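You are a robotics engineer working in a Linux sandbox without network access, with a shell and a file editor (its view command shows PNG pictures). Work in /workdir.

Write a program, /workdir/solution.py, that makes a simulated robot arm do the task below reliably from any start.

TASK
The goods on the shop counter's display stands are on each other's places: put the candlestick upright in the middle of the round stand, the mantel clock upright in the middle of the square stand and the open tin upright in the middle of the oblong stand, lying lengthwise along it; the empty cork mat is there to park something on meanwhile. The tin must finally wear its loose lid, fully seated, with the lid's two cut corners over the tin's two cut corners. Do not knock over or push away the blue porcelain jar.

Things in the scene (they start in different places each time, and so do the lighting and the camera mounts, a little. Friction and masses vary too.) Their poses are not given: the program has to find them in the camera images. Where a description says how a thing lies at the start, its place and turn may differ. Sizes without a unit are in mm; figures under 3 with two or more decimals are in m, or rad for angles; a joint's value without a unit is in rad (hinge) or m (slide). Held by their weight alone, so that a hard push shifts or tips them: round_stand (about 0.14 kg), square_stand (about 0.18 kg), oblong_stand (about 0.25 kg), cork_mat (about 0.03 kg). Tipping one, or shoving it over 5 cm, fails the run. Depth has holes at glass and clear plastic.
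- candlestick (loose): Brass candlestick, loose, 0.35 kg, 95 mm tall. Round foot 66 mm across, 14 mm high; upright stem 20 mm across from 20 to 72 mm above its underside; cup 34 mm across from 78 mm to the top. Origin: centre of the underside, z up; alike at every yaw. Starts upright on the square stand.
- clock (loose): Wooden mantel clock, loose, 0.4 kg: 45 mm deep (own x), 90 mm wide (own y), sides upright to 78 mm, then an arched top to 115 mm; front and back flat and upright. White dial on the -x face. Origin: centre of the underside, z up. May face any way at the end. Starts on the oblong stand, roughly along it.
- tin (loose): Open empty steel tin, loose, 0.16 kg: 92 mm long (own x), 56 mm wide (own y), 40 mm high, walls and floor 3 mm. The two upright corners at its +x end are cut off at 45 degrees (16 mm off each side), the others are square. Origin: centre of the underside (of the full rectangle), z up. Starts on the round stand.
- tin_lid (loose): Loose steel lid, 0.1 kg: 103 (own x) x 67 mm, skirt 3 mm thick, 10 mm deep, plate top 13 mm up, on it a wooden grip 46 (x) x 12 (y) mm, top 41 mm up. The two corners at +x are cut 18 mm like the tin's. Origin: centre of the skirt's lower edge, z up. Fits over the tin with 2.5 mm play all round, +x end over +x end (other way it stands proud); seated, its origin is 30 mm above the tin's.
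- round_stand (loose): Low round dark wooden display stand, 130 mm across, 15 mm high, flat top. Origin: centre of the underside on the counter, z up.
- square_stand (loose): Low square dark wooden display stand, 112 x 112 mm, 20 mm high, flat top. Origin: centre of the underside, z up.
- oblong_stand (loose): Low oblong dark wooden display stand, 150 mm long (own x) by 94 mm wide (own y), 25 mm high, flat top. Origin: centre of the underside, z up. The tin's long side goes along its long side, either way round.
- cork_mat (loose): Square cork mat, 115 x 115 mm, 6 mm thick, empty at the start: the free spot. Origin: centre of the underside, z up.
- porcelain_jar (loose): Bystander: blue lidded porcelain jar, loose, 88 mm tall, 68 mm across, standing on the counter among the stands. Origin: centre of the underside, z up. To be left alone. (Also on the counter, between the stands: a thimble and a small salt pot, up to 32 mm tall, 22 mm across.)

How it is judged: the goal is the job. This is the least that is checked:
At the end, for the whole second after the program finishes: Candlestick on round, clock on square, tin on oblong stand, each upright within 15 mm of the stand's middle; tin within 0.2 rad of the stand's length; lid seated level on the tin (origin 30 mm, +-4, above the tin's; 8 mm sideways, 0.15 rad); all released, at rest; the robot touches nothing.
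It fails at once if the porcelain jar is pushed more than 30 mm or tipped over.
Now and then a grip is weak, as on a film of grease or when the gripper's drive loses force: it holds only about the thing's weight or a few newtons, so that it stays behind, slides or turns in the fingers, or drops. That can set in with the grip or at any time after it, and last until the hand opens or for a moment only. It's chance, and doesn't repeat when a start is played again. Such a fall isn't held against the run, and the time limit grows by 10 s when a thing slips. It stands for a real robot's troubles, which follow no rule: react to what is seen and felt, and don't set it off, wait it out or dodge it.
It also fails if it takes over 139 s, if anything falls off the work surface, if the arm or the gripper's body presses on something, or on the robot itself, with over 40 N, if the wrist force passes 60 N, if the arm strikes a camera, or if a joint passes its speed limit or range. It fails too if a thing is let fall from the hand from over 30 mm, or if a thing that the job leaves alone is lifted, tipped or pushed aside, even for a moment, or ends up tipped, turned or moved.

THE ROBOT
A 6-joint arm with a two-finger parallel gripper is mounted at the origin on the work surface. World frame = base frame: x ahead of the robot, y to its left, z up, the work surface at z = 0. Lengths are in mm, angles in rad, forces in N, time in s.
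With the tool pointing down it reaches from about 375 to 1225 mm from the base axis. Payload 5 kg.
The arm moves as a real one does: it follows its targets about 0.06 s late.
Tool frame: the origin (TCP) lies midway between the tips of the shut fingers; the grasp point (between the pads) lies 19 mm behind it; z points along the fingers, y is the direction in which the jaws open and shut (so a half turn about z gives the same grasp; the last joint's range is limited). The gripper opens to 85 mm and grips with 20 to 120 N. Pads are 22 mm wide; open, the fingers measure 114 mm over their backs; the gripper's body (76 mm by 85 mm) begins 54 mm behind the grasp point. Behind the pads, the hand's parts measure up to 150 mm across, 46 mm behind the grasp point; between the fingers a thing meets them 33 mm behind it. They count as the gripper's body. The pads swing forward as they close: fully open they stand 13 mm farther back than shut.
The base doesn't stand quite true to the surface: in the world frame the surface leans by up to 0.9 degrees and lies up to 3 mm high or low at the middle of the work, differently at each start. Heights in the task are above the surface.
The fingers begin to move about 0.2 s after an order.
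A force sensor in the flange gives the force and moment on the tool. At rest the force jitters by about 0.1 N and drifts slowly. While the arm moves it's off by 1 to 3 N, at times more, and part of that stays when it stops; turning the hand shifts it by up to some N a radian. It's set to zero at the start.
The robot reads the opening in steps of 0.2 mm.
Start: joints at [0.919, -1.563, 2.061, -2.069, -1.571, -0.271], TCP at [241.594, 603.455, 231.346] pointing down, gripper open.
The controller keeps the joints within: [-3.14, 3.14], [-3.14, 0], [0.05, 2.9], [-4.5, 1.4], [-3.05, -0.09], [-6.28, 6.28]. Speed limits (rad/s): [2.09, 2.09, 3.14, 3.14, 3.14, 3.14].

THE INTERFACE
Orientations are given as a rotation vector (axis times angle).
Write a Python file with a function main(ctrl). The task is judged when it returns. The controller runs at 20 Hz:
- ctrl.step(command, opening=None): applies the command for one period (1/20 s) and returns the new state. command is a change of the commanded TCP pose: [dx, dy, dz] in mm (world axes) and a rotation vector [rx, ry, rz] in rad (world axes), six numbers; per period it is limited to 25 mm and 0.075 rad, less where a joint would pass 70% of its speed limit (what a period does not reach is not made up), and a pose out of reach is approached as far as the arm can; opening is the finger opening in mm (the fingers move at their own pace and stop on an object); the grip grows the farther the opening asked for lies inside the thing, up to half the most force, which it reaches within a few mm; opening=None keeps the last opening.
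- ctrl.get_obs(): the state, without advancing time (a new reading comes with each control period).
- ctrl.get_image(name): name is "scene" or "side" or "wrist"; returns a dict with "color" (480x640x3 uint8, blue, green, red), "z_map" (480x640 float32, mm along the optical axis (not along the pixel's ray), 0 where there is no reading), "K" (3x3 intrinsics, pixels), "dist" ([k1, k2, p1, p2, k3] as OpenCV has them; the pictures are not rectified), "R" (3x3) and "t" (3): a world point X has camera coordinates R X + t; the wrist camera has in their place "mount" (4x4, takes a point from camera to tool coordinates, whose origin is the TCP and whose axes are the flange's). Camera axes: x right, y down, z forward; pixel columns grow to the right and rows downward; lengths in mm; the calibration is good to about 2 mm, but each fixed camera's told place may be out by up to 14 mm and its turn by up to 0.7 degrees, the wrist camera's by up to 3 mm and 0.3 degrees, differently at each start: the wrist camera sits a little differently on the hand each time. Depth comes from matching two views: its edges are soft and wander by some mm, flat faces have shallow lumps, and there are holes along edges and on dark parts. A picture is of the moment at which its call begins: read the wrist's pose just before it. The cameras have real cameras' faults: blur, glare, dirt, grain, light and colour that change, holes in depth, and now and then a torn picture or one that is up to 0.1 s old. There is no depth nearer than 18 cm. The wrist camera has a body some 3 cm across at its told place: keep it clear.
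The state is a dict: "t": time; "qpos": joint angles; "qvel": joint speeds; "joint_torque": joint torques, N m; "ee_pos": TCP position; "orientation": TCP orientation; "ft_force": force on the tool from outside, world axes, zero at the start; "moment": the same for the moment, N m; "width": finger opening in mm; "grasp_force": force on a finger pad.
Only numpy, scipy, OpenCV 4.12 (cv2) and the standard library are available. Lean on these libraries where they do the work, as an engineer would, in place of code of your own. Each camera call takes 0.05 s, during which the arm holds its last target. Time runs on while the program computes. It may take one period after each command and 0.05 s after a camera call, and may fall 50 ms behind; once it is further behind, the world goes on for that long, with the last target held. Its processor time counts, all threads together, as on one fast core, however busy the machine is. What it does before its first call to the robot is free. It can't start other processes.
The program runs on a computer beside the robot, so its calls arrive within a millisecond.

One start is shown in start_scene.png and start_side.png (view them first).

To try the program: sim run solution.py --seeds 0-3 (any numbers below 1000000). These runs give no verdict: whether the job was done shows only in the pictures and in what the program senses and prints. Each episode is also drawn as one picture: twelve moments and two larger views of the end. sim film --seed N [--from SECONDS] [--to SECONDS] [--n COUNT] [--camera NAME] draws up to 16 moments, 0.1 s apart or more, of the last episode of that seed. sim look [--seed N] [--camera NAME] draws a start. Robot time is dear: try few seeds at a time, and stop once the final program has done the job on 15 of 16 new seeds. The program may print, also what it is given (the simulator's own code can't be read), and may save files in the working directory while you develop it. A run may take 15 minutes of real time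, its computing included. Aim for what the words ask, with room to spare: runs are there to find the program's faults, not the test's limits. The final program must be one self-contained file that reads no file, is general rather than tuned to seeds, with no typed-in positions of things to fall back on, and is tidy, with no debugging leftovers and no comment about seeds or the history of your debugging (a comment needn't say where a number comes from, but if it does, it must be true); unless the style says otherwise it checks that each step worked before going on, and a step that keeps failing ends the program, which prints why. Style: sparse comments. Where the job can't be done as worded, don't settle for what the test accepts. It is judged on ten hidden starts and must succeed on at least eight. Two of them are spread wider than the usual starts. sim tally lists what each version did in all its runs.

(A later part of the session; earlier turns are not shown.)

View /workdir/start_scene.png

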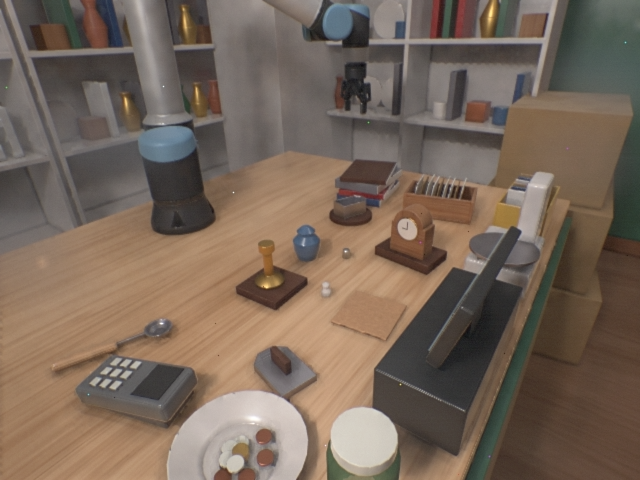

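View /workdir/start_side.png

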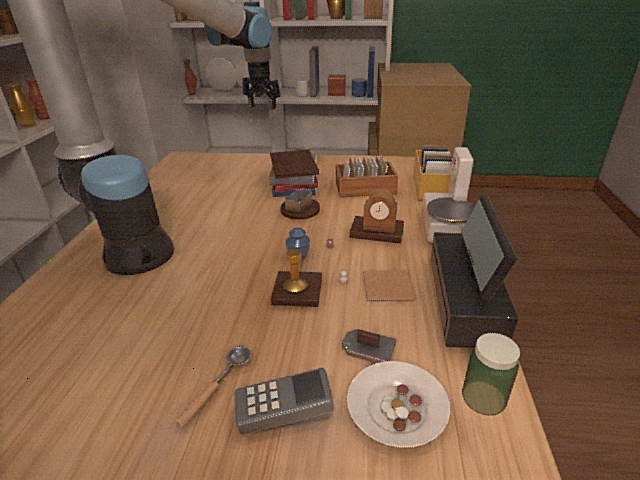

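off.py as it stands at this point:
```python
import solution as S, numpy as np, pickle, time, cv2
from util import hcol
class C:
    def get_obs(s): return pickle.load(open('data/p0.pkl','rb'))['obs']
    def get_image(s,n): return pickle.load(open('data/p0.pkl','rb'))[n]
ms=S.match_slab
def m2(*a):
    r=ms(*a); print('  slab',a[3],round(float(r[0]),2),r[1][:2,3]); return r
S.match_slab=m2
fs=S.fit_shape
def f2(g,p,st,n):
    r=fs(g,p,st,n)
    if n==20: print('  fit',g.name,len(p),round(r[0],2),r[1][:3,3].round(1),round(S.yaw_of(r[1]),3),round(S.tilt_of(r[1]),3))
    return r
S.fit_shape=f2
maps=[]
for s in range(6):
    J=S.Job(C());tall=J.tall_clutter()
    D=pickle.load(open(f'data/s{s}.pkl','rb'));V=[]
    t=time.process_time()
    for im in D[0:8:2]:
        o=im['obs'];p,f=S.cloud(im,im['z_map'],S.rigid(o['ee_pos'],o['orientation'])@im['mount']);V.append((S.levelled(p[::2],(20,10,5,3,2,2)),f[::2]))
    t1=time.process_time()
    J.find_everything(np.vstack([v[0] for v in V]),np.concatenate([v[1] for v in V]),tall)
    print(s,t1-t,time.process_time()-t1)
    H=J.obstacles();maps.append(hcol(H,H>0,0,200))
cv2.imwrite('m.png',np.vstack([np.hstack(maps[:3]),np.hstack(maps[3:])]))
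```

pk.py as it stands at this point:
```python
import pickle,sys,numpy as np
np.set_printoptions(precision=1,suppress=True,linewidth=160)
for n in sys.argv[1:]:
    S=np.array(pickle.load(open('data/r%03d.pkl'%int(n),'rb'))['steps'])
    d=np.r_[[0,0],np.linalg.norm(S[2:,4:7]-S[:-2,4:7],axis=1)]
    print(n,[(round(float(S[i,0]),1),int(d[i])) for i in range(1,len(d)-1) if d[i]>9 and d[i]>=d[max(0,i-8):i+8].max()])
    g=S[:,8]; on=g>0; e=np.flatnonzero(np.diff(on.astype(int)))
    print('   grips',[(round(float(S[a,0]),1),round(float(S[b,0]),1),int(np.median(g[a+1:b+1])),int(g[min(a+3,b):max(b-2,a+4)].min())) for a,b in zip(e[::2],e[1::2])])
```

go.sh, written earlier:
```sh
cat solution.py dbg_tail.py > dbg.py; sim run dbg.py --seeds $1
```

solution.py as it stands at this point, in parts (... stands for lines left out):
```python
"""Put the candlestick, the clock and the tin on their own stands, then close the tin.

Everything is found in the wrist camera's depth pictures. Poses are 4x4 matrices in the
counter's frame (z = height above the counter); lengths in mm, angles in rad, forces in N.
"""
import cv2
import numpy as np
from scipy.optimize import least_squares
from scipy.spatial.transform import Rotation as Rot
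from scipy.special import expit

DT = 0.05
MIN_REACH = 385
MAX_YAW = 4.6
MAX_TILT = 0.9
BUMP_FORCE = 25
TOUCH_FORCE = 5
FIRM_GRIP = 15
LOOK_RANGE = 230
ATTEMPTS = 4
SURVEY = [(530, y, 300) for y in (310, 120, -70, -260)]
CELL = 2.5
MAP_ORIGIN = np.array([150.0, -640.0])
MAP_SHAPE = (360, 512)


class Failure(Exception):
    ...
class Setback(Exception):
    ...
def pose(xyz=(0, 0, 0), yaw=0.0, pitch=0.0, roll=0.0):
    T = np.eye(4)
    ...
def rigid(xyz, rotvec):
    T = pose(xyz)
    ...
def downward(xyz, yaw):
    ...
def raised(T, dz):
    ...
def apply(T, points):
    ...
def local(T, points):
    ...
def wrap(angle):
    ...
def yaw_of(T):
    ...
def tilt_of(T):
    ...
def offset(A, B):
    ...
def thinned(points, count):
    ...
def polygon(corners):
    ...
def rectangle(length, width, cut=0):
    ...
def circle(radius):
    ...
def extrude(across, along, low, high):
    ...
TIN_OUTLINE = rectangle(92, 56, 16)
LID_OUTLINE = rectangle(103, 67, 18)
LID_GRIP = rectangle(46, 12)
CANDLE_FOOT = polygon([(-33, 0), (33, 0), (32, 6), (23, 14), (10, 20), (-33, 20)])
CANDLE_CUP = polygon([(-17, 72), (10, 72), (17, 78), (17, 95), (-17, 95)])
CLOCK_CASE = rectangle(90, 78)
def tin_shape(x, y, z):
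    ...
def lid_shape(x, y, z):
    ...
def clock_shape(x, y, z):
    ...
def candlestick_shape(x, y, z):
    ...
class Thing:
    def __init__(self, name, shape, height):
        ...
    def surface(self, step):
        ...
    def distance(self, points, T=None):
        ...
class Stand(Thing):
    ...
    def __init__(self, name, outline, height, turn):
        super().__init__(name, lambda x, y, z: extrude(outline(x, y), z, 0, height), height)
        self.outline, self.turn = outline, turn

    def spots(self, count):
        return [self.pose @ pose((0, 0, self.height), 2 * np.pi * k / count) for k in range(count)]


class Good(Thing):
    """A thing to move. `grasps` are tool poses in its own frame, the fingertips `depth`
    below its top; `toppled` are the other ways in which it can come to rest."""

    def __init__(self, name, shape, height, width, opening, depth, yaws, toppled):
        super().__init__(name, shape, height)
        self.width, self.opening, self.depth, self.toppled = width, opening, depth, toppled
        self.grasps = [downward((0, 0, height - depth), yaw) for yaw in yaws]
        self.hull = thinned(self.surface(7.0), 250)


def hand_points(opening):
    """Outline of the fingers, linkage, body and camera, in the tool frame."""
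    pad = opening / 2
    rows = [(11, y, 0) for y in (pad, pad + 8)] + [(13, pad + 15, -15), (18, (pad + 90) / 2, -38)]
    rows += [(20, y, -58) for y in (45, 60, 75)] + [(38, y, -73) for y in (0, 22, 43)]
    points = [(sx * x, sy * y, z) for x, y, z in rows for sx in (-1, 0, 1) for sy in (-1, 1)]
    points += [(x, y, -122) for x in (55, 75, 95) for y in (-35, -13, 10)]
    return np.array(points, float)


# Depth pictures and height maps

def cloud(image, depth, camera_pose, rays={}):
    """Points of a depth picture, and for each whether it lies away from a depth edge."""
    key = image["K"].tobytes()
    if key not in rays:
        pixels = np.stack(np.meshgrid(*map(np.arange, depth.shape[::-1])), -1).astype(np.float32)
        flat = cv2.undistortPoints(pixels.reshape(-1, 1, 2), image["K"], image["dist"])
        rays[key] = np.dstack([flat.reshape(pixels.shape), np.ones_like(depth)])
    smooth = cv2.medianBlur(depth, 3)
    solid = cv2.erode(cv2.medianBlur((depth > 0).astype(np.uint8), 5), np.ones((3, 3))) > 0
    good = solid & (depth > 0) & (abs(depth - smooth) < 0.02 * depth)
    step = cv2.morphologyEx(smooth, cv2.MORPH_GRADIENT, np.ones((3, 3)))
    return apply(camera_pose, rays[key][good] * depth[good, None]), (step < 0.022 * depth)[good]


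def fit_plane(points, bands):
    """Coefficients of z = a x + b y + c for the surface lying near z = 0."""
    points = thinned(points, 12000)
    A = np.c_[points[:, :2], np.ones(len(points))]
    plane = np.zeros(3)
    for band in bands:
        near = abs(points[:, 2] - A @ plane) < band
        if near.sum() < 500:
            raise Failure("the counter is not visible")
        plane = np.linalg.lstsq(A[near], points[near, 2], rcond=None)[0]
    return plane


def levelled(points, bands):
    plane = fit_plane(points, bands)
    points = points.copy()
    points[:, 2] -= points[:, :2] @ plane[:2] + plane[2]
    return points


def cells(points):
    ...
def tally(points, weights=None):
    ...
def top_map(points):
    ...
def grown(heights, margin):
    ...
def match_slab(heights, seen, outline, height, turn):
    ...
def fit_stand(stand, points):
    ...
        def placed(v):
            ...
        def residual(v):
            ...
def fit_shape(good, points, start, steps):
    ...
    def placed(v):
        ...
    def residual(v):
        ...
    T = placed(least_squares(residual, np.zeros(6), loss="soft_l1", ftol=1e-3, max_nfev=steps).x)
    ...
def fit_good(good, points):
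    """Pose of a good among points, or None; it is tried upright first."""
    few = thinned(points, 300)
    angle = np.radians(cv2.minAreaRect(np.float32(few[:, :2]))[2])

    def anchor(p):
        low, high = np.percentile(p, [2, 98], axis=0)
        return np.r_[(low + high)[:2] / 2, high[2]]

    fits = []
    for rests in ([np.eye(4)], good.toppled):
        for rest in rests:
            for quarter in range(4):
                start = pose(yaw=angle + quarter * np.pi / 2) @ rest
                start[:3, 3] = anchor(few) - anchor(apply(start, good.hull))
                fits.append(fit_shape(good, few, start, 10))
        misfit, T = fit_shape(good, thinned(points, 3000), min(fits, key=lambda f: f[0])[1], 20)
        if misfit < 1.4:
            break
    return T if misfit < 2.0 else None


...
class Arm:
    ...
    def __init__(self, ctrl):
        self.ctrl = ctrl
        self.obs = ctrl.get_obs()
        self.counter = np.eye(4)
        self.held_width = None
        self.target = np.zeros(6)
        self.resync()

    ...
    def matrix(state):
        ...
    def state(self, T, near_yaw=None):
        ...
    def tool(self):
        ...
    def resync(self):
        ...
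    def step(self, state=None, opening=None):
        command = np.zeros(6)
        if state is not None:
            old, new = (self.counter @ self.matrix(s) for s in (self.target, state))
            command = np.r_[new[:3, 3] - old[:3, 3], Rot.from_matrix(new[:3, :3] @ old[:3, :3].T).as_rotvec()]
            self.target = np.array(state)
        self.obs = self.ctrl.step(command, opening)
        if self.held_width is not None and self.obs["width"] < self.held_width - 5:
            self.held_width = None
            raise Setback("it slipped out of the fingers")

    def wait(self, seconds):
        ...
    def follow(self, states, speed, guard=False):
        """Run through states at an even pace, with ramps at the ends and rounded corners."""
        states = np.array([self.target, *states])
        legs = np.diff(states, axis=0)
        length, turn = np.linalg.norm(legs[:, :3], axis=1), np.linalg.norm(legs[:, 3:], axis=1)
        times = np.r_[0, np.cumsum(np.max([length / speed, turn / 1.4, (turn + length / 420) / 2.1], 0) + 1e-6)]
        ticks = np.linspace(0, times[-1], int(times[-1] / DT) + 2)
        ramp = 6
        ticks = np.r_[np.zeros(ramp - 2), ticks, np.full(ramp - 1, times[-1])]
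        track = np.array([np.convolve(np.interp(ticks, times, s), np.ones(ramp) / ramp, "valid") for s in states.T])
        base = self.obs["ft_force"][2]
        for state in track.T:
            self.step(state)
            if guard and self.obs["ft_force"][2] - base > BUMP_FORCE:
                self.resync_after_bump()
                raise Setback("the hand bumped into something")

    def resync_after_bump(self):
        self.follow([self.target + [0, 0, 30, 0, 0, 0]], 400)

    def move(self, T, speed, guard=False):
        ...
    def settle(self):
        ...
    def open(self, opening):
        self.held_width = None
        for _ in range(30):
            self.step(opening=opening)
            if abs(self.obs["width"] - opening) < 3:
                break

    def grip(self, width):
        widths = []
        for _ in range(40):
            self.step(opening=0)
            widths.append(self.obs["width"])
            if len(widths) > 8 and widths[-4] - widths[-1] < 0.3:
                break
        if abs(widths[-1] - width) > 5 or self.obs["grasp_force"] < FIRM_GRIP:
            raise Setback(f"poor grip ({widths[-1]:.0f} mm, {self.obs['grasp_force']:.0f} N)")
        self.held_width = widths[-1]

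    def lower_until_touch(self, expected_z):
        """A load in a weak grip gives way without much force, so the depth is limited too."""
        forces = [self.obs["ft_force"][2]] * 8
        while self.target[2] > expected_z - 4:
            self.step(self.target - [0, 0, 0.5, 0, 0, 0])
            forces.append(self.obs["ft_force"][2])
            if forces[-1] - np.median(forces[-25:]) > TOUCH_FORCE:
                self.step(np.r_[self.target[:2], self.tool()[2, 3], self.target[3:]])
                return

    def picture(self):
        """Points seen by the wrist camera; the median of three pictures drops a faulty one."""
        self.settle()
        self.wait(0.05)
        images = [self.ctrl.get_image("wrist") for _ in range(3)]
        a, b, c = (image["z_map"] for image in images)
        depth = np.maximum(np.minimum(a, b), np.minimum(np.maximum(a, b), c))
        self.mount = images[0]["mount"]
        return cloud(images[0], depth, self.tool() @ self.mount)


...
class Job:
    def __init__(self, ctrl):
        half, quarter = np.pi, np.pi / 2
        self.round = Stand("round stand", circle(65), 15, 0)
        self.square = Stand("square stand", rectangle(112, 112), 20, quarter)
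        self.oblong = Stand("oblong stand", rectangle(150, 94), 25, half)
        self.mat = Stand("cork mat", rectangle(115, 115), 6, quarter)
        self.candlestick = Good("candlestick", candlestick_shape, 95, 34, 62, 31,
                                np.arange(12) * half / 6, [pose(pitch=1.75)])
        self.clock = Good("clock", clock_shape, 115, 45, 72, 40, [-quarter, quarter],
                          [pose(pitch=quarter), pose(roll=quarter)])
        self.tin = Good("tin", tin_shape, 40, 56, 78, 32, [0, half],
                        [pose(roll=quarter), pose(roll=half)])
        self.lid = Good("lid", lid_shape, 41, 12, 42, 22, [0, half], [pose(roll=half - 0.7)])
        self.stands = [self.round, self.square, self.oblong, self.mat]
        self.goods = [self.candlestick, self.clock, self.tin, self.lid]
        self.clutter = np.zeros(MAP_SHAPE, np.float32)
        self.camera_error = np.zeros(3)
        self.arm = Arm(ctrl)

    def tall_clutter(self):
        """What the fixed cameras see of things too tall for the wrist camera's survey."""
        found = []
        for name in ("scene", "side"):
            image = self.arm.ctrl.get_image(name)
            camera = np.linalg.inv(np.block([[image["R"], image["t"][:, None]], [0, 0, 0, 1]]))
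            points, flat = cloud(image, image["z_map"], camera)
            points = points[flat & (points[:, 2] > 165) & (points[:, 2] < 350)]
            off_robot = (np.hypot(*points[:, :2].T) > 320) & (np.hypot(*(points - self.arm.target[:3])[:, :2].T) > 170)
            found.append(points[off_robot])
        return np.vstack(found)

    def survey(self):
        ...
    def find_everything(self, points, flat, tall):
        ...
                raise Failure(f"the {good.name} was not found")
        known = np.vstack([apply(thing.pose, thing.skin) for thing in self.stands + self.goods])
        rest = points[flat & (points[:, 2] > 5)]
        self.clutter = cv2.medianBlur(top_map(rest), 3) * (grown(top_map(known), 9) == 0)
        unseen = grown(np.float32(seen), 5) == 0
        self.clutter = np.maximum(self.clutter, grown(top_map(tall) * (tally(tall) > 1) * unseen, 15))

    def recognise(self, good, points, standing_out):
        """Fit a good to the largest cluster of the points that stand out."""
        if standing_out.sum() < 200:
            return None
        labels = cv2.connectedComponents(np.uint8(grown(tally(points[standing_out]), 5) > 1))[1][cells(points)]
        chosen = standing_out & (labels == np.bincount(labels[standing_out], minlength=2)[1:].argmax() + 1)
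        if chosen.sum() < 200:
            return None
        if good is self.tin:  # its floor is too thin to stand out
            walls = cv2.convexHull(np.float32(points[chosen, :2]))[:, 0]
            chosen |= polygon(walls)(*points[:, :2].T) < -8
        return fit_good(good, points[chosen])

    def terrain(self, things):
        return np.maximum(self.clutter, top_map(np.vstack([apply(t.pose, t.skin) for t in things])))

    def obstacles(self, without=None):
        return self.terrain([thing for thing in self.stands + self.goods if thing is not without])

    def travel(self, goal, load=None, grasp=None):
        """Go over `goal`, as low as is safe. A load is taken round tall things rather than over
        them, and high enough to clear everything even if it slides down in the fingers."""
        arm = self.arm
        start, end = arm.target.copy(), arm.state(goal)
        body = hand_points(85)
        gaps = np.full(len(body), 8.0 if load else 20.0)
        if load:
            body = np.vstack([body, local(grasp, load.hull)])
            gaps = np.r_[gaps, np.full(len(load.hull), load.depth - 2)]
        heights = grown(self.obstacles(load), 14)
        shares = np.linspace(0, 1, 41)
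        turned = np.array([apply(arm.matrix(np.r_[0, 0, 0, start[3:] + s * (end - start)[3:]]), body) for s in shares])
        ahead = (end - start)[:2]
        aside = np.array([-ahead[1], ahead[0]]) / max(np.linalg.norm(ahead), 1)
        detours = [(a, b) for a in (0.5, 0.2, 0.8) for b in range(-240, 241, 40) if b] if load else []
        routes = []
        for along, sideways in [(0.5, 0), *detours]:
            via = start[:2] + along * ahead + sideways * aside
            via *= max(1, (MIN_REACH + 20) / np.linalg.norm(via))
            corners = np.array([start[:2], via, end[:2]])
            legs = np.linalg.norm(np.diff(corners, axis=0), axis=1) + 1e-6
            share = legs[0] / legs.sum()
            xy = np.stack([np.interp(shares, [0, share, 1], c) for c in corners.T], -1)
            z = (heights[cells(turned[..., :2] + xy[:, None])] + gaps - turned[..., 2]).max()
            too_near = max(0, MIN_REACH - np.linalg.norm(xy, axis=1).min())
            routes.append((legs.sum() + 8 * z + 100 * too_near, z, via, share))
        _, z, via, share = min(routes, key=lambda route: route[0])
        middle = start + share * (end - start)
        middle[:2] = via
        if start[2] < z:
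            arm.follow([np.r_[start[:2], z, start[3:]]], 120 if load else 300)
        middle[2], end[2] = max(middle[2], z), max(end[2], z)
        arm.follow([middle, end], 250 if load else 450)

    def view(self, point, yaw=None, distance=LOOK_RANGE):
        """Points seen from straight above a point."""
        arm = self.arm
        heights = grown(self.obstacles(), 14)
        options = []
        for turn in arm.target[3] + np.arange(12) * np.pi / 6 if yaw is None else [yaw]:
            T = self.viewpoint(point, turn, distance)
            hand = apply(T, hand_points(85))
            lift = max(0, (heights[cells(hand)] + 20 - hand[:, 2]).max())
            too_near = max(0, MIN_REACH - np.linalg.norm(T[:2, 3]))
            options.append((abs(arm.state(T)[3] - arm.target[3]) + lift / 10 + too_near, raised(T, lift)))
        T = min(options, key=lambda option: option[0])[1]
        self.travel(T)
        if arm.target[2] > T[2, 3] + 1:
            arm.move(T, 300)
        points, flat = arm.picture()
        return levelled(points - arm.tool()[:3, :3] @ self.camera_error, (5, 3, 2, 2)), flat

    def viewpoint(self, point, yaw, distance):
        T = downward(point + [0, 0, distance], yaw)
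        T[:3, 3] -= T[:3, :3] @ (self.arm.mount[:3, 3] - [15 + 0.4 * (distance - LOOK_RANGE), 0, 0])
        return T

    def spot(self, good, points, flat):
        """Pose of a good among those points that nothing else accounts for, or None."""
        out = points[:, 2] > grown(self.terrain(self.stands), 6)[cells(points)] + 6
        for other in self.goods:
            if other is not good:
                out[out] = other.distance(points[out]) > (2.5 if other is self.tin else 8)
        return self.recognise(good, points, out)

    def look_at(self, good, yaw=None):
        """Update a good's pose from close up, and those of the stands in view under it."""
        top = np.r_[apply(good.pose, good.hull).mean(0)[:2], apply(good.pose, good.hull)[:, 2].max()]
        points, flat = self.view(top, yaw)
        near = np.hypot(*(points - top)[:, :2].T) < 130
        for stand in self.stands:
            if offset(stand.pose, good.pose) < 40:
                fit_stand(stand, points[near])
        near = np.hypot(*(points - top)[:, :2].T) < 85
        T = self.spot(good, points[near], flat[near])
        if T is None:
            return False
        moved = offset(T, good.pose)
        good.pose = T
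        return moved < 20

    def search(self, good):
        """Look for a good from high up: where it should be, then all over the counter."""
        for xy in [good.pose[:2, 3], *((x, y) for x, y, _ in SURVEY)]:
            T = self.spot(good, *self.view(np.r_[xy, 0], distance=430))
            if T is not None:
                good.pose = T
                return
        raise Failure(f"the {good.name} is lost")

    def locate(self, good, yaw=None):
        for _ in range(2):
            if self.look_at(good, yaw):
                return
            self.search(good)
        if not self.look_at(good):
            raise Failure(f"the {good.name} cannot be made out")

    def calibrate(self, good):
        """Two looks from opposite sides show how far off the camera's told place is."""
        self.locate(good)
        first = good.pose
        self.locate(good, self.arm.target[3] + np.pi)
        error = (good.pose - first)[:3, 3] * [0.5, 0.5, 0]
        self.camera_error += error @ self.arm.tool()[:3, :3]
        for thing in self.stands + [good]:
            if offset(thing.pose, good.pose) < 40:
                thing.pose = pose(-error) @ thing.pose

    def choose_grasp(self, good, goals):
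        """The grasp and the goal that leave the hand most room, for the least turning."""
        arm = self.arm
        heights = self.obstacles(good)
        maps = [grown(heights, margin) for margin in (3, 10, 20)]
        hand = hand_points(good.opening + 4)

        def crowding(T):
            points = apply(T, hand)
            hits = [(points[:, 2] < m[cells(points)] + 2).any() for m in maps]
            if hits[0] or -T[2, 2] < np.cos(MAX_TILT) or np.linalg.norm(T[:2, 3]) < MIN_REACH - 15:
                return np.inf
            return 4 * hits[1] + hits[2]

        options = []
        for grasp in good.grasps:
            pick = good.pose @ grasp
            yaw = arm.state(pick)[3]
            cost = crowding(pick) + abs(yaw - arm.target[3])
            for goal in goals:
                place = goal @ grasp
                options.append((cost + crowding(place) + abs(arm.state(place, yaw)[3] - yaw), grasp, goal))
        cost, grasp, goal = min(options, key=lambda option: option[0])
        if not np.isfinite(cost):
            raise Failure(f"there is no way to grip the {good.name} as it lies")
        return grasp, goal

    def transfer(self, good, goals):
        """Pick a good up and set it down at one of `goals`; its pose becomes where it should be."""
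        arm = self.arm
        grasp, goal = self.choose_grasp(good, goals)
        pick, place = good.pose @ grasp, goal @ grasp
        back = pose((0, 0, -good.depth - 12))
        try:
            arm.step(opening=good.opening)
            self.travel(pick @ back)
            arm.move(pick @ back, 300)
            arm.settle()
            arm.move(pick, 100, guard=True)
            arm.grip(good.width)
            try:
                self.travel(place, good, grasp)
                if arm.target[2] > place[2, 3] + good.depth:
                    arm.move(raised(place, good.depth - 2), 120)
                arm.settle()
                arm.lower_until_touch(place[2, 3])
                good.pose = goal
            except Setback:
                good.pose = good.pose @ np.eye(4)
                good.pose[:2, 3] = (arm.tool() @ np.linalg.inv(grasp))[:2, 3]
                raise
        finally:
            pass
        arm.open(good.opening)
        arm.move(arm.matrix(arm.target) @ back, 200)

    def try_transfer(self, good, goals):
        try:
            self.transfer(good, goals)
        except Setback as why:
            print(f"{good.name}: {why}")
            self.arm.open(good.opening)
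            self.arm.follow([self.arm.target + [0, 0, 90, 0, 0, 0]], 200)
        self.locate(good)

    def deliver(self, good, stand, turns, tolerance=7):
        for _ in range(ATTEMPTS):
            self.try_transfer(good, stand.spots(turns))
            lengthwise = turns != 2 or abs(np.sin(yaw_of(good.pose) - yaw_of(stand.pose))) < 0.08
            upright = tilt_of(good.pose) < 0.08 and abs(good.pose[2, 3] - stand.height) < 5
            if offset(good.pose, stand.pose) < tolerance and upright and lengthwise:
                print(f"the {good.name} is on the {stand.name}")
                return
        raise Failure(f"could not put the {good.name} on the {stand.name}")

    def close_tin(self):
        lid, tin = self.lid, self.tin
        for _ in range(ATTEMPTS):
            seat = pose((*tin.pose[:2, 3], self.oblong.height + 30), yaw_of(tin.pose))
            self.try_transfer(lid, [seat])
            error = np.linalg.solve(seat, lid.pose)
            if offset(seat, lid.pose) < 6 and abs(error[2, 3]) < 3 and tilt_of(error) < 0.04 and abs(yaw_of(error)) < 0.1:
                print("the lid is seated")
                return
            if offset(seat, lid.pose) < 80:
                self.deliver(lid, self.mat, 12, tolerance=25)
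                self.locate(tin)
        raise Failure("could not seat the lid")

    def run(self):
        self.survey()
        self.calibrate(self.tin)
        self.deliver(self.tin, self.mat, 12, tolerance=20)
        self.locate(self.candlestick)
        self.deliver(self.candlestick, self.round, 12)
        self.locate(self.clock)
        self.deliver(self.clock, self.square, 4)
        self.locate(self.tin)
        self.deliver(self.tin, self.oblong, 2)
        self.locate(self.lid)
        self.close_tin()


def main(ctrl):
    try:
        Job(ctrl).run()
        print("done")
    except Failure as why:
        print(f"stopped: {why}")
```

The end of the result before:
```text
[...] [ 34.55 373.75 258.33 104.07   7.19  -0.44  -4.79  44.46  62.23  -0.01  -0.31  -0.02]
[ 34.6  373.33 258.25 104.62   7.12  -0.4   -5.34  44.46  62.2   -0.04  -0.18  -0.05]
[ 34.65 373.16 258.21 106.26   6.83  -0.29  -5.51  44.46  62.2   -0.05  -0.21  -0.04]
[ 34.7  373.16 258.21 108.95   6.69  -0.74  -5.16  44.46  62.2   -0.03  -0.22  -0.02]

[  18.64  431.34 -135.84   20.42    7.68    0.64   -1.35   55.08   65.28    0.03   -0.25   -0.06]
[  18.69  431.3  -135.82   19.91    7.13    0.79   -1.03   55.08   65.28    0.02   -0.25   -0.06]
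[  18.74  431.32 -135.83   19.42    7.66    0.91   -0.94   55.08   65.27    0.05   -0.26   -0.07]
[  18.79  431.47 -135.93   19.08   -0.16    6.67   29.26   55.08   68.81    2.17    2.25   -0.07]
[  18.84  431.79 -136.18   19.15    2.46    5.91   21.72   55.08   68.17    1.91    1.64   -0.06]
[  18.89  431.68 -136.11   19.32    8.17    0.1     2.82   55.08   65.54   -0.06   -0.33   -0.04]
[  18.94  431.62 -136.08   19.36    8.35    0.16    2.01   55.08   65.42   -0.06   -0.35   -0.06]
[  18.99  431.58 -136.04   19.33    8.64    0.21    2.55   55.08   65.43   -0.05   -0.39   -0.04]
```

```bash
cd /workdir; python3 - <<'E'
s=open('solution.py').read()
def between(a,b,new):
    global s
    i=s.index(a); j=s.index(b,i) if b else len(s); s=s[:i]+new+s[j:]
def rep(a,b):
    global s
    assert a in s,a; s=s.replace(a,b)
rep('import cv2\n','from collections import namedtuple\n\nimport cv2\n')
rep("MAX_TILT = 0.9","MAX_LEAN = 1.0")
rep("(310, 120, -70, -260)","(330, 170, 10, -150, -310)")
rep("ATTEMPTS = 4","ATTEMPTS = 5\nRECHECK_BEFORE = 120")
between("class Good(Thing)","# Depth pictures",'''class Good(Thing):
    """A thing to move; `toppled` are the ways other than upright in which it can come to rest."""

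    def __init__(self, name, shape, height, grasps, toppled):
        super().__init__(name, shape, height)
        self.grasps, self.toppled = grasps, toppled
        self.hull = thinned(self.surface(7.0), 250)


# `tool` is in the good's frame; `depth` is how far the good can slide before it is lost.
Grasp = namedtuple("Grasp", "tool width opening depth penalty")


def top_grasps(height, width, opening, depth, yaws):
    return [Grasp(downward((0, 0, height - depth + less), yaw), width, opening, depth - less, less / 2)
            for less in (0, 10) for yaw in yaws]


def slanted_grasps(xz, slant, width, opening):
    """For standing a toppled thing up; should it turn in the fingers, it hangs upright."""
    return [Grasp(pose((xz[0], 0, xz[1]), pitch=-slant) @ downward((0, 0, 0), yaw), width, opening, 30, 8)
            for yaw in (0, np.pi)]


def clock_righting_grasps():
    """Lying flat, the clock fits between the jaws only at its arch."""
    grasps = slanted_grasps((0, 84), np.pi / 4, 73, 85)
    return [g._replace(tool=pose(yaw=yaw) @ g.tool @ pose(yaw=0)) for g in grasps for yaw in (0, np.pi)]


def hand_points(opening=85, width=0):
    """Outline of the fingers, linkage, body and camera in the tool frame, for a grip of some width."""
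    pad, tip = opening / 2, -13 * (width / 85) ** 2
    rows = [(11, y, tip) for y in (pad, pad + 8)] + [(13, pad + 15, tip - 15), (18, (pad + 90) / 2, -38)]
    rows += [(20, y, -58) for y in (45, 60, 75)] + [(38, y, -73) for y in (0, 22, 43)]
    points = [(sx * x, sy * y, z) for x, y, z in rows for sx in (-1, 0, 1) for sy in (-1, 1)]
    points += [(x, y, -122) for x in (55, 75, 95) for y in (-35, -13, 10)]
    return np.array(points, float)


def wrist_points(T):
    """Centres of the wrist's three housings for a tool pose, and how far out the forearm ends."""
    centre = apply(T, np.array([0, 0, -290.0]))
    bearing = np.arctan2(centre[1], centre[0]) - np.arcsin(174 / max(np.hypot(*centre[:2]), 175))
    ahead, across = pose(yaw=bearing)[:3, :2].T
    link = np.cross(T[:3, 2], across)
    inner = centre - 120 * link / max(np.linalg.norm(link), 1e-6)
    return np.array([centre, inner, inner - 135 * across]), inner @ ahead


''')
rep(" @ g.tool @ pose(yaw=0))"," @ g.tool)")
rep('''    return T if misfit < 2.0 else None
''','''    covered = grown(tally(points), CELL)[tally(apply(T, good.skin)) > 0] > 0
    return T if misfit < 2.0 and covered.mean() > 0.55 else None
''')
rep('''                self.resync_after_bump()
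                raise Setback("the hand bumped into something")

    def resync_after_bump(self):
        self.follow([self.target + [0, 0, 30, 0, 0, 0]], 400)
''','''                self.step(self.state(self.tool() @ pose((0, 0, -2))))
                raise Setback("the hand bumped into something")
''')
rep("BUMP_FORCE = 25","BUMP_FORCE = 10")
between("    def grip(self","    def picture",'''    def grip(self, width):
        """The pads swing forward as they close, so they meet the thing slowly."""
        for opening in [width + 5] * 3 + list(np.arange(width + 5, width - 6, -0.8)):
            self.step(opening=opening)
        widths = []
        while len(widths) < 7 or (widths[-3] - widths[-1] > 0.3 and len(widths) < 30):
            self.step(opening=0)
            widths.append(self.obs["width"])
        if abs(widths[-1] - width) > 6 or self.obs["grasp_force"] < FIRM_GRIP:
            raise Setback(f"poor grip ({widths[-1]:.0f} mm, {self.obs['grasp_force']:.0f} N)")
        self.held_width = widths[-1]

    def lower_until_touch(self, expected_z):
        """A load in a weak grip gives way without much force, so the depth is limited too."""
        forces = [self.obs["ft_force"][2]] * 8
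        while self.target[2] > expected_z - 4:
            pace = 0.55 if self.target[2] > expected_z + 3 else 0.3
            self.step(self.target - [0, 0, pace, 0, 0, 0])
            forces.append(self.obs["ft_force"][2])
            if forces[-1] - np.median(forces[-25:]) > TOUCH_FORCE:
                self.step(np.r_[self.target[:2], self.tool()[2, 3], self.target[3:]])
                return

''')
rep("        self.held_width = None\n        self.target","        self.held_width = None\n        self.mount = None\n        self.target")
between("        self.candlestick = Good","        self.stands = [",'''        self.candlestick = Good(
            "candlestick", candlestick_shape, 95,
            top_grasps(95, 34, 62, 31, np.arange(12) * half / 6) + slanted_grasps((5, 82), 0.87, 34, 56),
            [pose(pitch=1.75)])
        self.clock = Good(
            "clock", clock_shape, 115,
            top_grasps(115, 45, 72, 40, (-quarter, quarter)) + clock_righting_grasps(),
            [pose(pitch=quarter), pose(roll=quarter)])
        self.tin = Good("tin", tin_shape, 40, top_grasps(40, 56, 78, 32, (0, half)),
                        [pose(roll=quarter), pose(roll=-quarter), pose(roll=half)])
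        self.lid = Good("lid", lid_shape, 41, top_grasps(41, 12, 42, 22, (0, half)), [pose(roll=half - 0.7)])
''')
rep("        self.arm = Arm(ctrl)\n","        self.setbacks = 0\n        self.arm = Arm(ctrl)\n")
rep("            found.append(points[off_robot])","            on_map = (abs((points[:, :2] - MAP_ORIGIN) / CELL / MAP_SHAPE - 0.5) < 0.5).all(1)\n            found.append(points[off_robot & on_map])")
between("    def recognise","    def terrain",'''    def recognise(self, good, points, standing_out):
        """Pose of a good in one of the largest clusters of the points that stand out, or None."""
        labels = cv2.connectedComponents(np.uint8(grown(tally(points[standing_out]), 5) > 1))[1][cells(points)]
        sizes = np.bincount(labels[standing_out & (labels > 0)])
        for label in np.argsort(-sizes)[:min(3, (sizes > 300).sum())]:
            chosen = standing_out & (labels == label)
            if good is self.tin:  # its floor is too thin to stand out
                walls = cv2.convexHull(np.float32(points[chosen, :2]))[:, 0]
                chosen |= polygon(walls)(*points[:, :2].T) < -8
            T = fit_good(good, points[chosen])
            if T is not None:
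                if good is self.candlestick:  # alike at every yaw: let it lean along its own x
                    T = pose(T[:3, 3], np.arctan2(T[1, 2], T[0, 2]), tilt_of(T))
                return T
        return None

''')
between("    def travel",None,'''    def travel(self, goal, load=None, grasp=None):
        """Go to a point over `goal`. A load is carried low, round tall things rather than over
        them, yet high enough to clear everything even if it slides down in the fingers."""
        arm = self.arm
        start, end = arm.target.copy(), arm.state(goal)
        body = hand_points()
        gaps = np.full(len(body), 10.0 if load else 20.0)
        if load:
            body = np.vstack([body, local(grasp.tool, load.hull)])
            gaps = np.r_[gaps, np.full(len(load.hull), grasp.depth)]
        heights = grown(self.obstacles(load), 18 if load else 14)
        shares = np.linspace(0, 1, 51)
        states = start + shares[:, None] * (end - start)
        turned = np.array([apply(arm.matrix(np.r_[0, 0, 0, state[3:]]), body) for state in states])
        ahead = (end - start)[:2]
        aside = np.array([-ahead[1], ahead[0]]) / max(np.linalg.norm(ahead), 1)
        detours = [(a, b) for a in (0.5, 0.2, 0.8) for b in range(-240, 241, 40) if b] if load else []
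        routes = []
        for along, sideways in [(0.5, 0), *detours]:
            via = start[:2] + along * ahead + sideways * aside
            via *= max(1, MIN_REACH / np.linalg.norm(via))
            corners = np.array([start[:2], via, end[:2]])
            run = np.r_[0, np.cumsum(np.linalg.norm(np.diff(corners, axis=0), axis=1) + 1e-6)]
            xy = np.stack([np.interp(shares * run[-1], run, c) for c in corners.T], -1)
            needed = (heights[cells(turned[..., :2] + xy[:, None])] + gaps - turned[..., 2]).max(1)
            if load:
                z = (needed - 0.5 * np.maximum(abs(shares[:, None] - shares) * run[-1] - 30, 0)).max(1)
            else:
                z = np.maximum(needed.max(), states[:, 2])
            too_near = max(0, MIN_REACH - np.linalg.norm(xy, axis=1).min())
            routes.append((run[-1] + 5 * z.max() + 5 * z.mean() + 100 * too_near, np.c_[xy, z]))
        states[:, :3] = min(routes, key=lambda route: route[0])[1]
        if states[0, 2] > start[2] + 1:
            arm.follow(states[:1], 120 if load else 300)
        arm.follow(states[1:], 180 if load else 450)

    def viewpoint(self, point, yaw, distance):
        """Tool pose that puts the wrist camera over a point, with the point well inside the picture."""
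        T = downward(point + [0, 0, distance], yaw)
        T[:3, 3] -= T[:3, :3] @ (self.arm.mount[:3, 3] - [15 + 0.4 * (distance - LOOK_RANGE), 0, 0])
        return T

    def view(self, point, yaw=None, distance=LOOK_RANGE):
        arm = self.arm
        heights = grown(self.obstacles(), 14)
        options = []
        for turn in arm.target[3] + np.arange(12) * np.pi / 6 if yaw is None else [yaw]:
            T = self.viewpoint(point, turn, distance)
            hand = apply(T, hand_points())
            lift = max(0, (heights[cells(hand)] + 20 - hand[:, 2]).max())
            too_near = max(0, MIN_REACH - np.linalg.norm(T[:2, 3]))
            options.append((abs(arm.state(T)[3] - arm.target[3]) + lift / 20 + too_near, raised(T, lift)))
        T = min(options, key=lambda option: option[0])[1]
        self.travel(T)
        if arm.target[2] > T[2, 3] + 1:
            arm.move(T, 300)
        points, _ = arm.picture()
        return levelled(points - arm.tool()[:3, :3] @ self.camera_error, (5, 3, 2, 2))

    def spot(self, good, points):
        """Pose of a good among those points that nothing else accounts for, or None."""
        out = points[:, 2] > grown(self.terrain(self.stands), 6)[cells(points)] + 6
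        for other in self.goods:
            if other is not good:
                out[out] = other.distance(points[out]) > (2.5 if other is self.tin else 8)
        return self.recognise(good, points, out)

    def look_at(self, good, yaw=None):
        """Update the poses of a good and of the stand under it from close up.
        Returns how far the good was from where it was expected, or None if it is not there."""
        hull = apply(good.pose, good.hull)
        top = np.r_[(hull.min(0) + hull.max(0))[:2] / 2, hull[:, 2].max()]
        points = self.view(top, yaw)
        for stand in self.stands:
            if offset(stand.pose, good.pose) < 60:
                fit_stand(stand, points)
        T = self.spot(good, points[np.hypot(*(points - top)[:, :2].T) < 100])
        if T is None:
            return None
        surprise, good.pose = np.linalg.norm((T - good.pose)[:3, 3]), T
        return surprise

    def search(self, good):
        """Look for a good from high up: where it should be, then all over the counter."""
        for xy in [good.pose[:2, 3], *((x, y) for x, y, _ in SURVEY)]:
            points = self.view(np.r_[xy, 0], distance=430)
            T = self.spot(good, points[np.hypot(*(points[:, :2] - xy).T) < 260])
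            if T is not None:
                good.pose = T
                return
        raise Failure(f"the {good.name} is lost")

    def locate(self, good, yaw=None):
        for _ in range(ATTEMPTS):
            surprise = self.look_at(good, yaw)
            if surprise is None:
                self.search(good)
            elif surprise < 15:
                return
        raise Failure(f"the {good.name} cannot be made out")

    def calibrate(self, good):
        """Two looks from opposite sides show how far off the camera's told place is."""
        yaw = np.arctan2(good.pose[1, 3], good.pose[0, 3]) + np.pi / 2
        self.locate(good, yaw)
        first = good.pose
        self.locate(good, yaw + np.pi)
        error = (good.pose - first)[:3, 3] * [0.5, 0.5, 0]
        self.camera_error += error @ self.arm.tool()[:3, :3]

    def choose_grasp(self, good, goals):
        """The grasp and the goal that leave the hand most room, for the least turning."""
        arm = self.arm
        heights = self.obstacles(good)
        tight, near, roomy, wide = (grown(heights, margin) for margin in (3, 10, 20, 60))

        def crowding(T, hand):
            points = apply(T, hand)
            hits = [(points[:, 2] < m[cells(points)] + 2).any() for m in (tight, near, roomy)]
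            wrist, reach = wrist_points(T)
            if hits[0] or -T[2, 2] < np.cos(MAX_LEAN) or reach < 170 or (wrist[:, 2] < wide[cells(wrist)] + 60).any():
                return np.inf
            return 4 * hits[1] + hits[2] + max(0, 220 - reach) / 10

        options = [(np.inf, None, None)]
        for grasp in good.grasps:
            hand = hand_points(grasp.opening + 2, grasp.width)
            pick = good.pose @ grasp.tool
            yaw = arm.state(pick)[3]
            cost = grasp.penalty + crowding(pick, hand) + abs(yaw - arm.target[3])
            for goal in goals if np.isfinite(cost) else []:
                place = goal @ grasp.tool
                options.append((cost + crowding(place, hand) + abs(arm.state(place, yaw)[3] - yaw), grasp, goal))
        _, grasp, goal = min(options, key=lambda option: option[0])
        if grasp is None:
            raise Failure(f"there is no way to grip the {good.name} as it lies")
        return grasp, goal

    def transfer(self, good, goals):
        """Try to move a good to one of `goals`; its pose becomes where it should now be."""
        arm = self.arm
        grasp, goal = self.choose_grasp(good, goals)
        pick, place = good.pose @ grasp.tool, goal @ grasp.tool
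        back = pose((0, 0, -grasp.depth - 12))
        try:
            arm.step(opening=grasp.opening)
            self.travel(pick @ back)
            arm.move(pick @ back, 300)
            arm.settle()
            arm.move(pick, 60, guard=True)
            arm.grip(grasp.width)
            if tilt_of(good.pose) > MAX_LEAN:
                arm.move(raised(pick, good.height), 80)
            self.travel(place, good, grasp)
            if arm.target[2] > place[2, 3] + grasp.depth + 1:
                arm.move(raised(place, grasp.depth), 120)
            arm.settle()
            arm.lower_until_touch(place[2, 3])
            good.pose = goal
        except Setback as why:
            print(f"{good.name}: {why}")
            self.setbacks += 1
            good.pose[:2, 3] = (arm.tool() @ np.linalg.inv(grasp.tool))[:2, 3]
        arm.open(grasp.opening)
        arm.move(arm.matrix(arm.target) @ back, 200)

    def stands_on(self, good, stand, tolerance):
        upright = tilt_of(good.pose) < 0.08 and abs(good.pose[2, 3] - stand.height) < 5
        lengthwise = stand is not self.oblong or abs(np.sin(yaw_of(good.pose) - yaw_of(stand.pose))) < 0.08
        return upright and lengthwise and offset(good.pose, stand.pose) < tolerance

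    def deliver(self, good, stand):
        """See to it that a good stands in the middle of a stand."""
        turns = {self.square: 4, self.oblong: 2}.get(stand, 12)
        for attempt in range(ATTEMPTS + 1):
            self.locate(good)
            if self.stands_on(good, stand, 20 if stand is self.mat else 6):
                print(f"the {good.name} is on the {stand.name}")
                return
            if attempt < ATTEMPTS:
                self.transfer(good, stand.spots(turns))
        raise Failure(f"could not put the {good.name} on the {stand.name}")

    def close_tin(self):
        lid, tin = self.lid, self.tin
        self.locate(lid)
        for _ in range(ATTEMPTS):
            seat = pose((*tin.pose[:2, 3], self.oblong.height + 30), yaw_of(tin.pose))
            self.transfer(lid, [seat])
            self.locate(lid)
            error = np.linalg.solve(seat, lid.pose)
            level = abs(error[2, 3]) < 2.5 and tilt_of(error) < 0.035
            if level and offset(seat, lid.pose) < 6 and abs(yaw_of(error)) < 0.1:
                print("the lid is seated")
                return
            if offset(seat, lid.pose) < 110:  # it may have shifted the tin, and may hide it
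                print("the lid is not seated")
                self.deliver(lid, self.mat)
                self.deliver(tin, self.oblong)
        raise Failure("could not seat the lid")

    def run(self):
        self.survey()
        self.calibrate(self.tin)
        self.deliver(self.tin, self.mat)
        self.deliver(self.candlestick, self.round)
        self.setbacks = 0
        self.deliver(self.clock, self.square)
        self.deliver(self.tin, self.oblong)
        self.close_tin()
        for good, stand in ((self.clock, self.square), (self.candlestick, self.round)):
            if self.setbacks and self.arm.obs["t"] < RECHECK_BEFORE:  # a dropped thing may have struck it
                self.deliver(good, stand)


def main(ctrl):
    try:
        Job(ctrl).run()
        print("done")
    except Failure as why:
        print(f"stopped: {why}")
''')
open('solution.py','w').write(s)
E
OMP_NUM_THREADS=1 OPENBLAS_NUM_THREADS=1 python3 off.py | grep -v fit | tail -7; sh go.sh 5-8 > o.txt; cut -c1-150 o.txt; python3 pk.py 5 6 7 8
```

```text
4 0.09234304100000035 1.7554383639999998
  slab 15 1.48 [548.75 113.75]
  slab 20 1.59 [541.25 -81.25]
  slab 25 1.13 [423.75 256.25]
  slab 6 1.99 [708.75 -16.25]
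  slab 13 1.55 [ 506.25 -286.25]
5 0.09172733599999994 1.7764860089999992
seed 5: ran (75.76 s, 1.46 s of it while the program computed)
  peaks (forces smoothed over 0.04 s; joint_speed as a share of its limit): {'wrist_N': 8.33, 'joint_speed': 0.56}
  printed:
        5.2 fit candlestick 3000 0.96 [539.4 -76.6  20.1] -0.102 0.011
        5.2 fit clock 3000 0.79 [433.  254.7  25.2] 1.242 0.012
        5.2 fit tin 3000 1.11 [554.8 114.4  15.3] 0.072 0.006
        5.2 fit lid 3000 0.73 [ 507.9 -285.     0.1] 0.019 0.002
        7.9 fit tin 3000 0.69 [553.4 115.3  15.1] 0.064 0.002
       10.7 fit tin 3000 0.65 [553.2 110.7  15.1] 0.069 0.002
       11.4 fit tin 3000 0.68 [553.2 113.   15.1] 0.074 0.003
       15.6 grip [553.2 113.1  23.1] 55.1 mm 63 N
       20.8 touch at [708.8 -16.2  14.3] yaw 0.000 dz 0.3
       22.6 fit tin 3000 0.62 [708.7 -16.2   6.1] 0.003 0.003
    the tin is on the cork mat
       23.9 fit candlestick 3000 1.05 [538.9 -78.2  20.2] 0.44 0.006
       27.3 grip [538.7 -77.8  84.2] 32.0 mm 59 N
       32.3 touch at [548.9 113.2  79.9] yaw 0.002 dz 0.9
       33.9 fit candlestick 3000 0.98 [548.9 113.6  15.2] 2.811 0.005
    the candlestick is on the round stand
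       34.9 fit clock 3000 0.79 [432.9 252.2  25.1] -1.896 0.006
       38.4 grip [432.7 251.7 100.1] 44.5 mm 60 N
       45.4 touch at [541.4 -83.6  94.9] yaw -0.408 dz -0.1
       47.3 fit clock 3000 0.76 [540.4 -85.1  20.1] 1.16 0.005
    the clock is on the square stand
       48.7 fit tin 3000 0.62 [708.5 -16.    6.1] -0.001 0.002
       52.1 grip [708.5 -16.   14.1] 55.1 mm 63 N
       59.3 touch at [423.3 254.   33.9] yaw -0.244 dz 0.9
       61.2 fit tin 3000 0.67 [423.5 254.2  25.1] -0.244 0.003
    the tin is on the oblong stand
       63.0 fit lid 3000 0.5 [ 507.4 -286.7    0.1] 0.015 0.0
       66.1 grip [ 507.4 -286.7   19.1] 10.8 mm 59 N
       72.8 touch at [423.5 254.2  74.7] yaw -0.244 dz 0.7
       74.3 fit lid 3000 0.78 [423.9 254.3  55. ] -0.243 0.001
    the lid is seated
    done
    data/r005.pkl t 74.3083
seed 6: ran (80.45 s, 1.4 s of it while the program computed)
  peaks (forces smoothed over 0.04 s; joint_speed as a share of its limit): {'wrist_N': 17.69, 'joint_speed': 0.47}
  printed:
        5.3 fit candlestick 3000 0.95 [530.3  31.6  20.4] 1.371 0.004
        5.3 fit clock 3000 0.85 [ 686.3 -126.2   24.8] 1.773 0.01
        5.3 fit tin 3000 1.12 [ 522.2 -281.    15.3] -0.245 0.005
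        5.3 fit lid 3000 0.7 [570.9 241.4   0.1] 0.067 0.0
        7.5 fit tin 3000 0.64 [ 521.6 -280.6   15.1] -0.245 0.002
       10.3 fit tin 3000 0.65 [ 522.  -280.2   15.1] -0.242 0.001
       10.9 fit tin 3000 0.65 [ 521.8 -280.4   15.1] -0.236 0.001
       14.9 grip [ 521.8 -280.4   23.1] 55.1 mm 62 N
       20.1 touch at [ 416.2 -106.2   14.5] yaw 2.971 dz 0.5
       22.0 fit tin 3000 0.64 [ 416.5 -106.     6.1] -0.19 0.003
    the tin is on the cork mat
       23.3 fit candlestick 3000 1.02 [530.   32.8  20.1] 2.979 0.006
       26.7 grip [529.9  33.1  84.1] 32.0 mm 59 N
       32.4 touch at [ 522.7 -281.9   79.4] yaw 2.618 dz 0.4
       34.0 fit candlestick 3000 1.02 [ 523.  -280.9   15.1] 1.269 0.008
    the candlestick is on the round stand
       35.1 fit clock 3000 0.7 [ 686.1 -125.1   25. ] 1.779 0.007
       38.9 grip [ 686.3 -125.5  100. ] 44.3 mm 61 N
       45.0 touch at [524.1  33.6  95.3] yaw 2.995 dz 0.3
       47.0 fit clock 3000 0.8 [524.   33.1  20. ] -1.706 0.005
    the clock is on the square stand
       48.3 fit tin 3000 0.65 [ 416.2 -106.     6.1] -0.189 0.0
    tin: poor grip (56 mm, 5 N)
       53.5 fit tin 3000 0.65 [ 416.5 -105.9    6.1] -0.19 0.002
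       56.9 grip [ 416.5 -105.9   14.1] 55.1 mm 60 N
       62.5 touch at [ 681.4 -120.9   34.1] yaw -2.826 dz 1.1
       64.3 fit tin 3000 0.65 [ 681.3 -120.8   25.1] 0.313 0.006
    the tin is on the oblong stand
       65.8 fit lid 3000 0.48 [569.6 242.9   0.1] 0.078 0.001
       68.9 grip [569.7 242.9  19.1] 10.6 mm 59 N
       75.2 touch at [ 681.3 -120.8   73.9] yaw -2.829 dz -0.1
       76.7 fit lid 3000 0.77 [ 682.  -120.4   54.9] 0.312 0.002
    the lid is seated
       77.8 fit clock 3000 0.77 [524.6  33.4  20. ] 1.421 0.013
    the clock is on the square stand
       79.0 fit candlestick 3000 1.03 [ 522.8 -281.3   15.1] 1.372 0.004
    the candlestick is on the round stand
    done
    data/r008.pkl t 79.0
seed 7: ran (75.35 s, 1.35 s of it while the program computed)
  peaks (forces smoothed over 0.04 s; joint_speed as a share of its limit): {'wrist_N': 12.05, 'joint_speed': 0.48}
  printed:
        5.2 fit candlestick 3000 1.1 [ 547.6 -235.3   19.9] -1.535 0.005
        5.2 fit clock 3000 1.09 [573.   26.   24.2] -1.916 0.013
        5.2 fit tin 3000 0.98 [671.7 235.1  15.2] -0.714 0.004
        5.2 fit lid 3000 0.77 [705.5 -73.7  -0. ] -1.687 0.003
        8.4 fit tin 3000 0.61 [671.8 234.6  15. ] -0.707 0.001
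       11.3 fit tin 3000 0.66 [674.4 235.8  15. ] -0.708 0.001
       11.9 fit tin 3000 0.66 [673.1 235.5  15. ] -0.709 0.003
       15.4 grip [673.1 235.5  23. ] 55.1 mm 63 N
       20.7 touch at [506.2 248.7  14.5] yaw -0.694 dz 0.5
       22.6 fit tin 3000 0.65 [506.5 248.8   6.1] -0.702 0.004
    the tin is on the cork mat
       24.2 fit candlestick 3000 1.07 [ 548.6 -235.8   19.6] -1.895 0.01
       27.6 grip [ 548.1 -235.4   83.6] 31.9 mm 59 N
       34.4 touch at [671.  235.4  80. ] yaw -1.047 dz 1.0
       36.0 fit candlestick 3000 1.07 [670.9 235.8  14.7] -0.426 0.009
    the candlestick is on the round stand
       37.0 fit clock 3000 0.76 [572.7  25.5  24.3] 1.23 0.007
       40.9 grip [573.2  25.6  99.3] 44.3 mm 61 N
       47.2 touch at [ 554.4 -228.4   94.5] yaw 0.303 dz -0.5
       49.2 fit clock 3000 0.73 [ 554.7 -228.7   19.4] -1.265 0.003
    the clock is on the square stand
       51.2 fit tin 3000 0.66 [506.5 248.8   6.1] -0.692 0.002
       55.0 grip [506.5 248.8  14.1] 55.1 mm 62 N
       60.5 touch at [567.9  36.1  33. ] yaw -0.200 dz 0.0
       62.4 fit tin 3000 0.63 [567.7  35.9  24.9] -0.202 0.001
    the tin is on the oblong stand
       63.4 fit lid 3000 0.49 [706.7 -72.6  -0. ] -1.672 0.001
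       67.3 grip [706.7 -72.6  19. ] 10.6 mm 59 N
       72.3 touch at [567.7  35.9  74.4] yaw -0.202 dz 0.4
       73.9 fit lid 3000 0.77 [567.2  35.8  54.6] -0.206 0.0
    the lid is seated
    done
    data/r006.pkl t 73.9
seed 8: ran (70.63 s, 1.62 s of it while the program computed)
  peaks (forces smoothed over 0.04 s; joint_speed as a share of its limit): {'wrist_N': 8.39, 'joint_speed': 0.47}
  printed:
        5.2 fit candlestick 3000 0.95 [458.  -64.9  20.1] -1.194 0.011
        5.2 fit clock 3000 0.86 [655.2  17.5  24.8] -1.574 0.015
        5.2 fit tin 3000 1.08 [ 502.8 -234.5   15.2] 0.361 0.006
        5.2 fit lid 3000 0.72 [379.1 231.6  -0. ] -2.11 0.002
        7.4 fit tin 3000 0.63 [ 502.  -233.3   15. ] 0.379 0.001
       10.3 fit tin 3000 0.61 [ 504.5 -232.9   15. ] 0.369 0.002
       10.9 fit tin 3000 0.64 [ 503.1 -233.1   15. ] 0.368 0.002
       14.6 grip [ 503.2 -233.1   23. ] 55.1 mm 63 N
       20.0 touch at [ 673.7 -228.8   14.1] yaw -2.989 dz 0.1
       21.9 fit tin 3000 0.64 [ 673.8 -228.6    6.1] 0.16 0.001
    the tin is on the cork mat
       23.1 fit candlestick 3000 0.92 [457.8 -63.9  19.9] 1.124 0.015
       26.4 grip [458.7 -63.6  83.9] 32.0 mm 59 N
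       31.1 touch at [ 505.2 -234.6   81.3] yaw -2.619 dz 2.3
       32.6 fit candlestick 3000 0.93 [ 504.8 -234.9   14.9] 2.807 0.016
    the candlestick is on the round stand
       33.9 fit clock 3000 0.77 [655.8  18.7  24.8] -1.57 0.002
       37.5 grip [655.9  18.9  99.8] 44.3 mm 61 N
       42.8 touch at [463.7 -58.6 100.7] yaw 3.023 dz 5.7
       44.7 fit clock 3000 0.76 [464.1 -58.8  19.9] -1.691 0.006
    the clock is on the square stand
       45.9 fit tin 3000 0.62 [ 673.8 -228.6    6.1] 0.157 0.002
       49.3 grip [ 673.8 -228.7   14.1] 55.1 mm 63 N
       54.8 touch at [653.1  19.2  33.8] yaw 2.922 dz 0.8
       56.7 fit tin 3000 0.65 [653.2  19.5  25. ] -0.218 0.002
    the tin is on the oblong stand
       58.1 fit lid 3000 0.47 [379.8 232.8   0. ] -2.104 0.001
       61.9 grip [379.8 232.8  19. ] 10.6 mm 59 N
       67.6 touch at [653.2  19.5  73.2] yaw -0.218 dz -0.8
       69.2 fit lid 3000 0.79 [653.8  19.3  54.8] -0.213 0.001
    the lid is seated
    done
    data/r007.pkl t 69.175
seed 5 drawn, picture: /workdir/pics/film_16_5.png
seed 6 drawn, picture: /workdir/pics/film_16_6.png
seed 7 drawn, picture: /workdir/pics/film_16_7.png
seed 8 drawn, picture: /workdir/pics/film_16_8.png
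4 run
5 [(20.8, 9), (27.4, 11), (38.5, 9), (45.3, 9), (59.3, 10)]
   grips [(15.0, 21.0, 63, 44), (26.8, 32.5, 59, 20), (37.9, 45.6, 61, 47), (51.6, 59.5, 63, 44), (65.5, 73.0, 58, 14)]
6 [(20.7, 11), (27.6, 11), (41.0, 10), (55.1, 12), (60.5, 11)]
   grips [(14.8, 20.9, 63, 17), (27.0, 34.6, 59, 19), (40.3, 47.5, 61, 45), (54.5, 60.7, 63, 41), (66.8, 72.5, 58, 30)]
7 [(14.7, 9), (26.5, 10), (42.8, 9)]
   grips [(14.1, 20.2, 63, 41), (25.9, 31.3, 61, 18), (36.9, 43.0, 61, 46), (48.8, 55.0, 63, 63), (61.4, 67.8, 58, 32)]
8 [(15.0, 10), (20.1, 17), (26.8, 12), (45.0, 10), (51.5, 18), (56.5, 10), (57.0, 18)]
   grips [(14.4, 20.3, 63, 40), (26.0, 32.6, 59, 0), (38.3, 45.2, 61, 45), (51.1, 51.9, 5, 4), (56.4, 62.6, 63, 40), (68.3, 75.3, 58, 13)]
```

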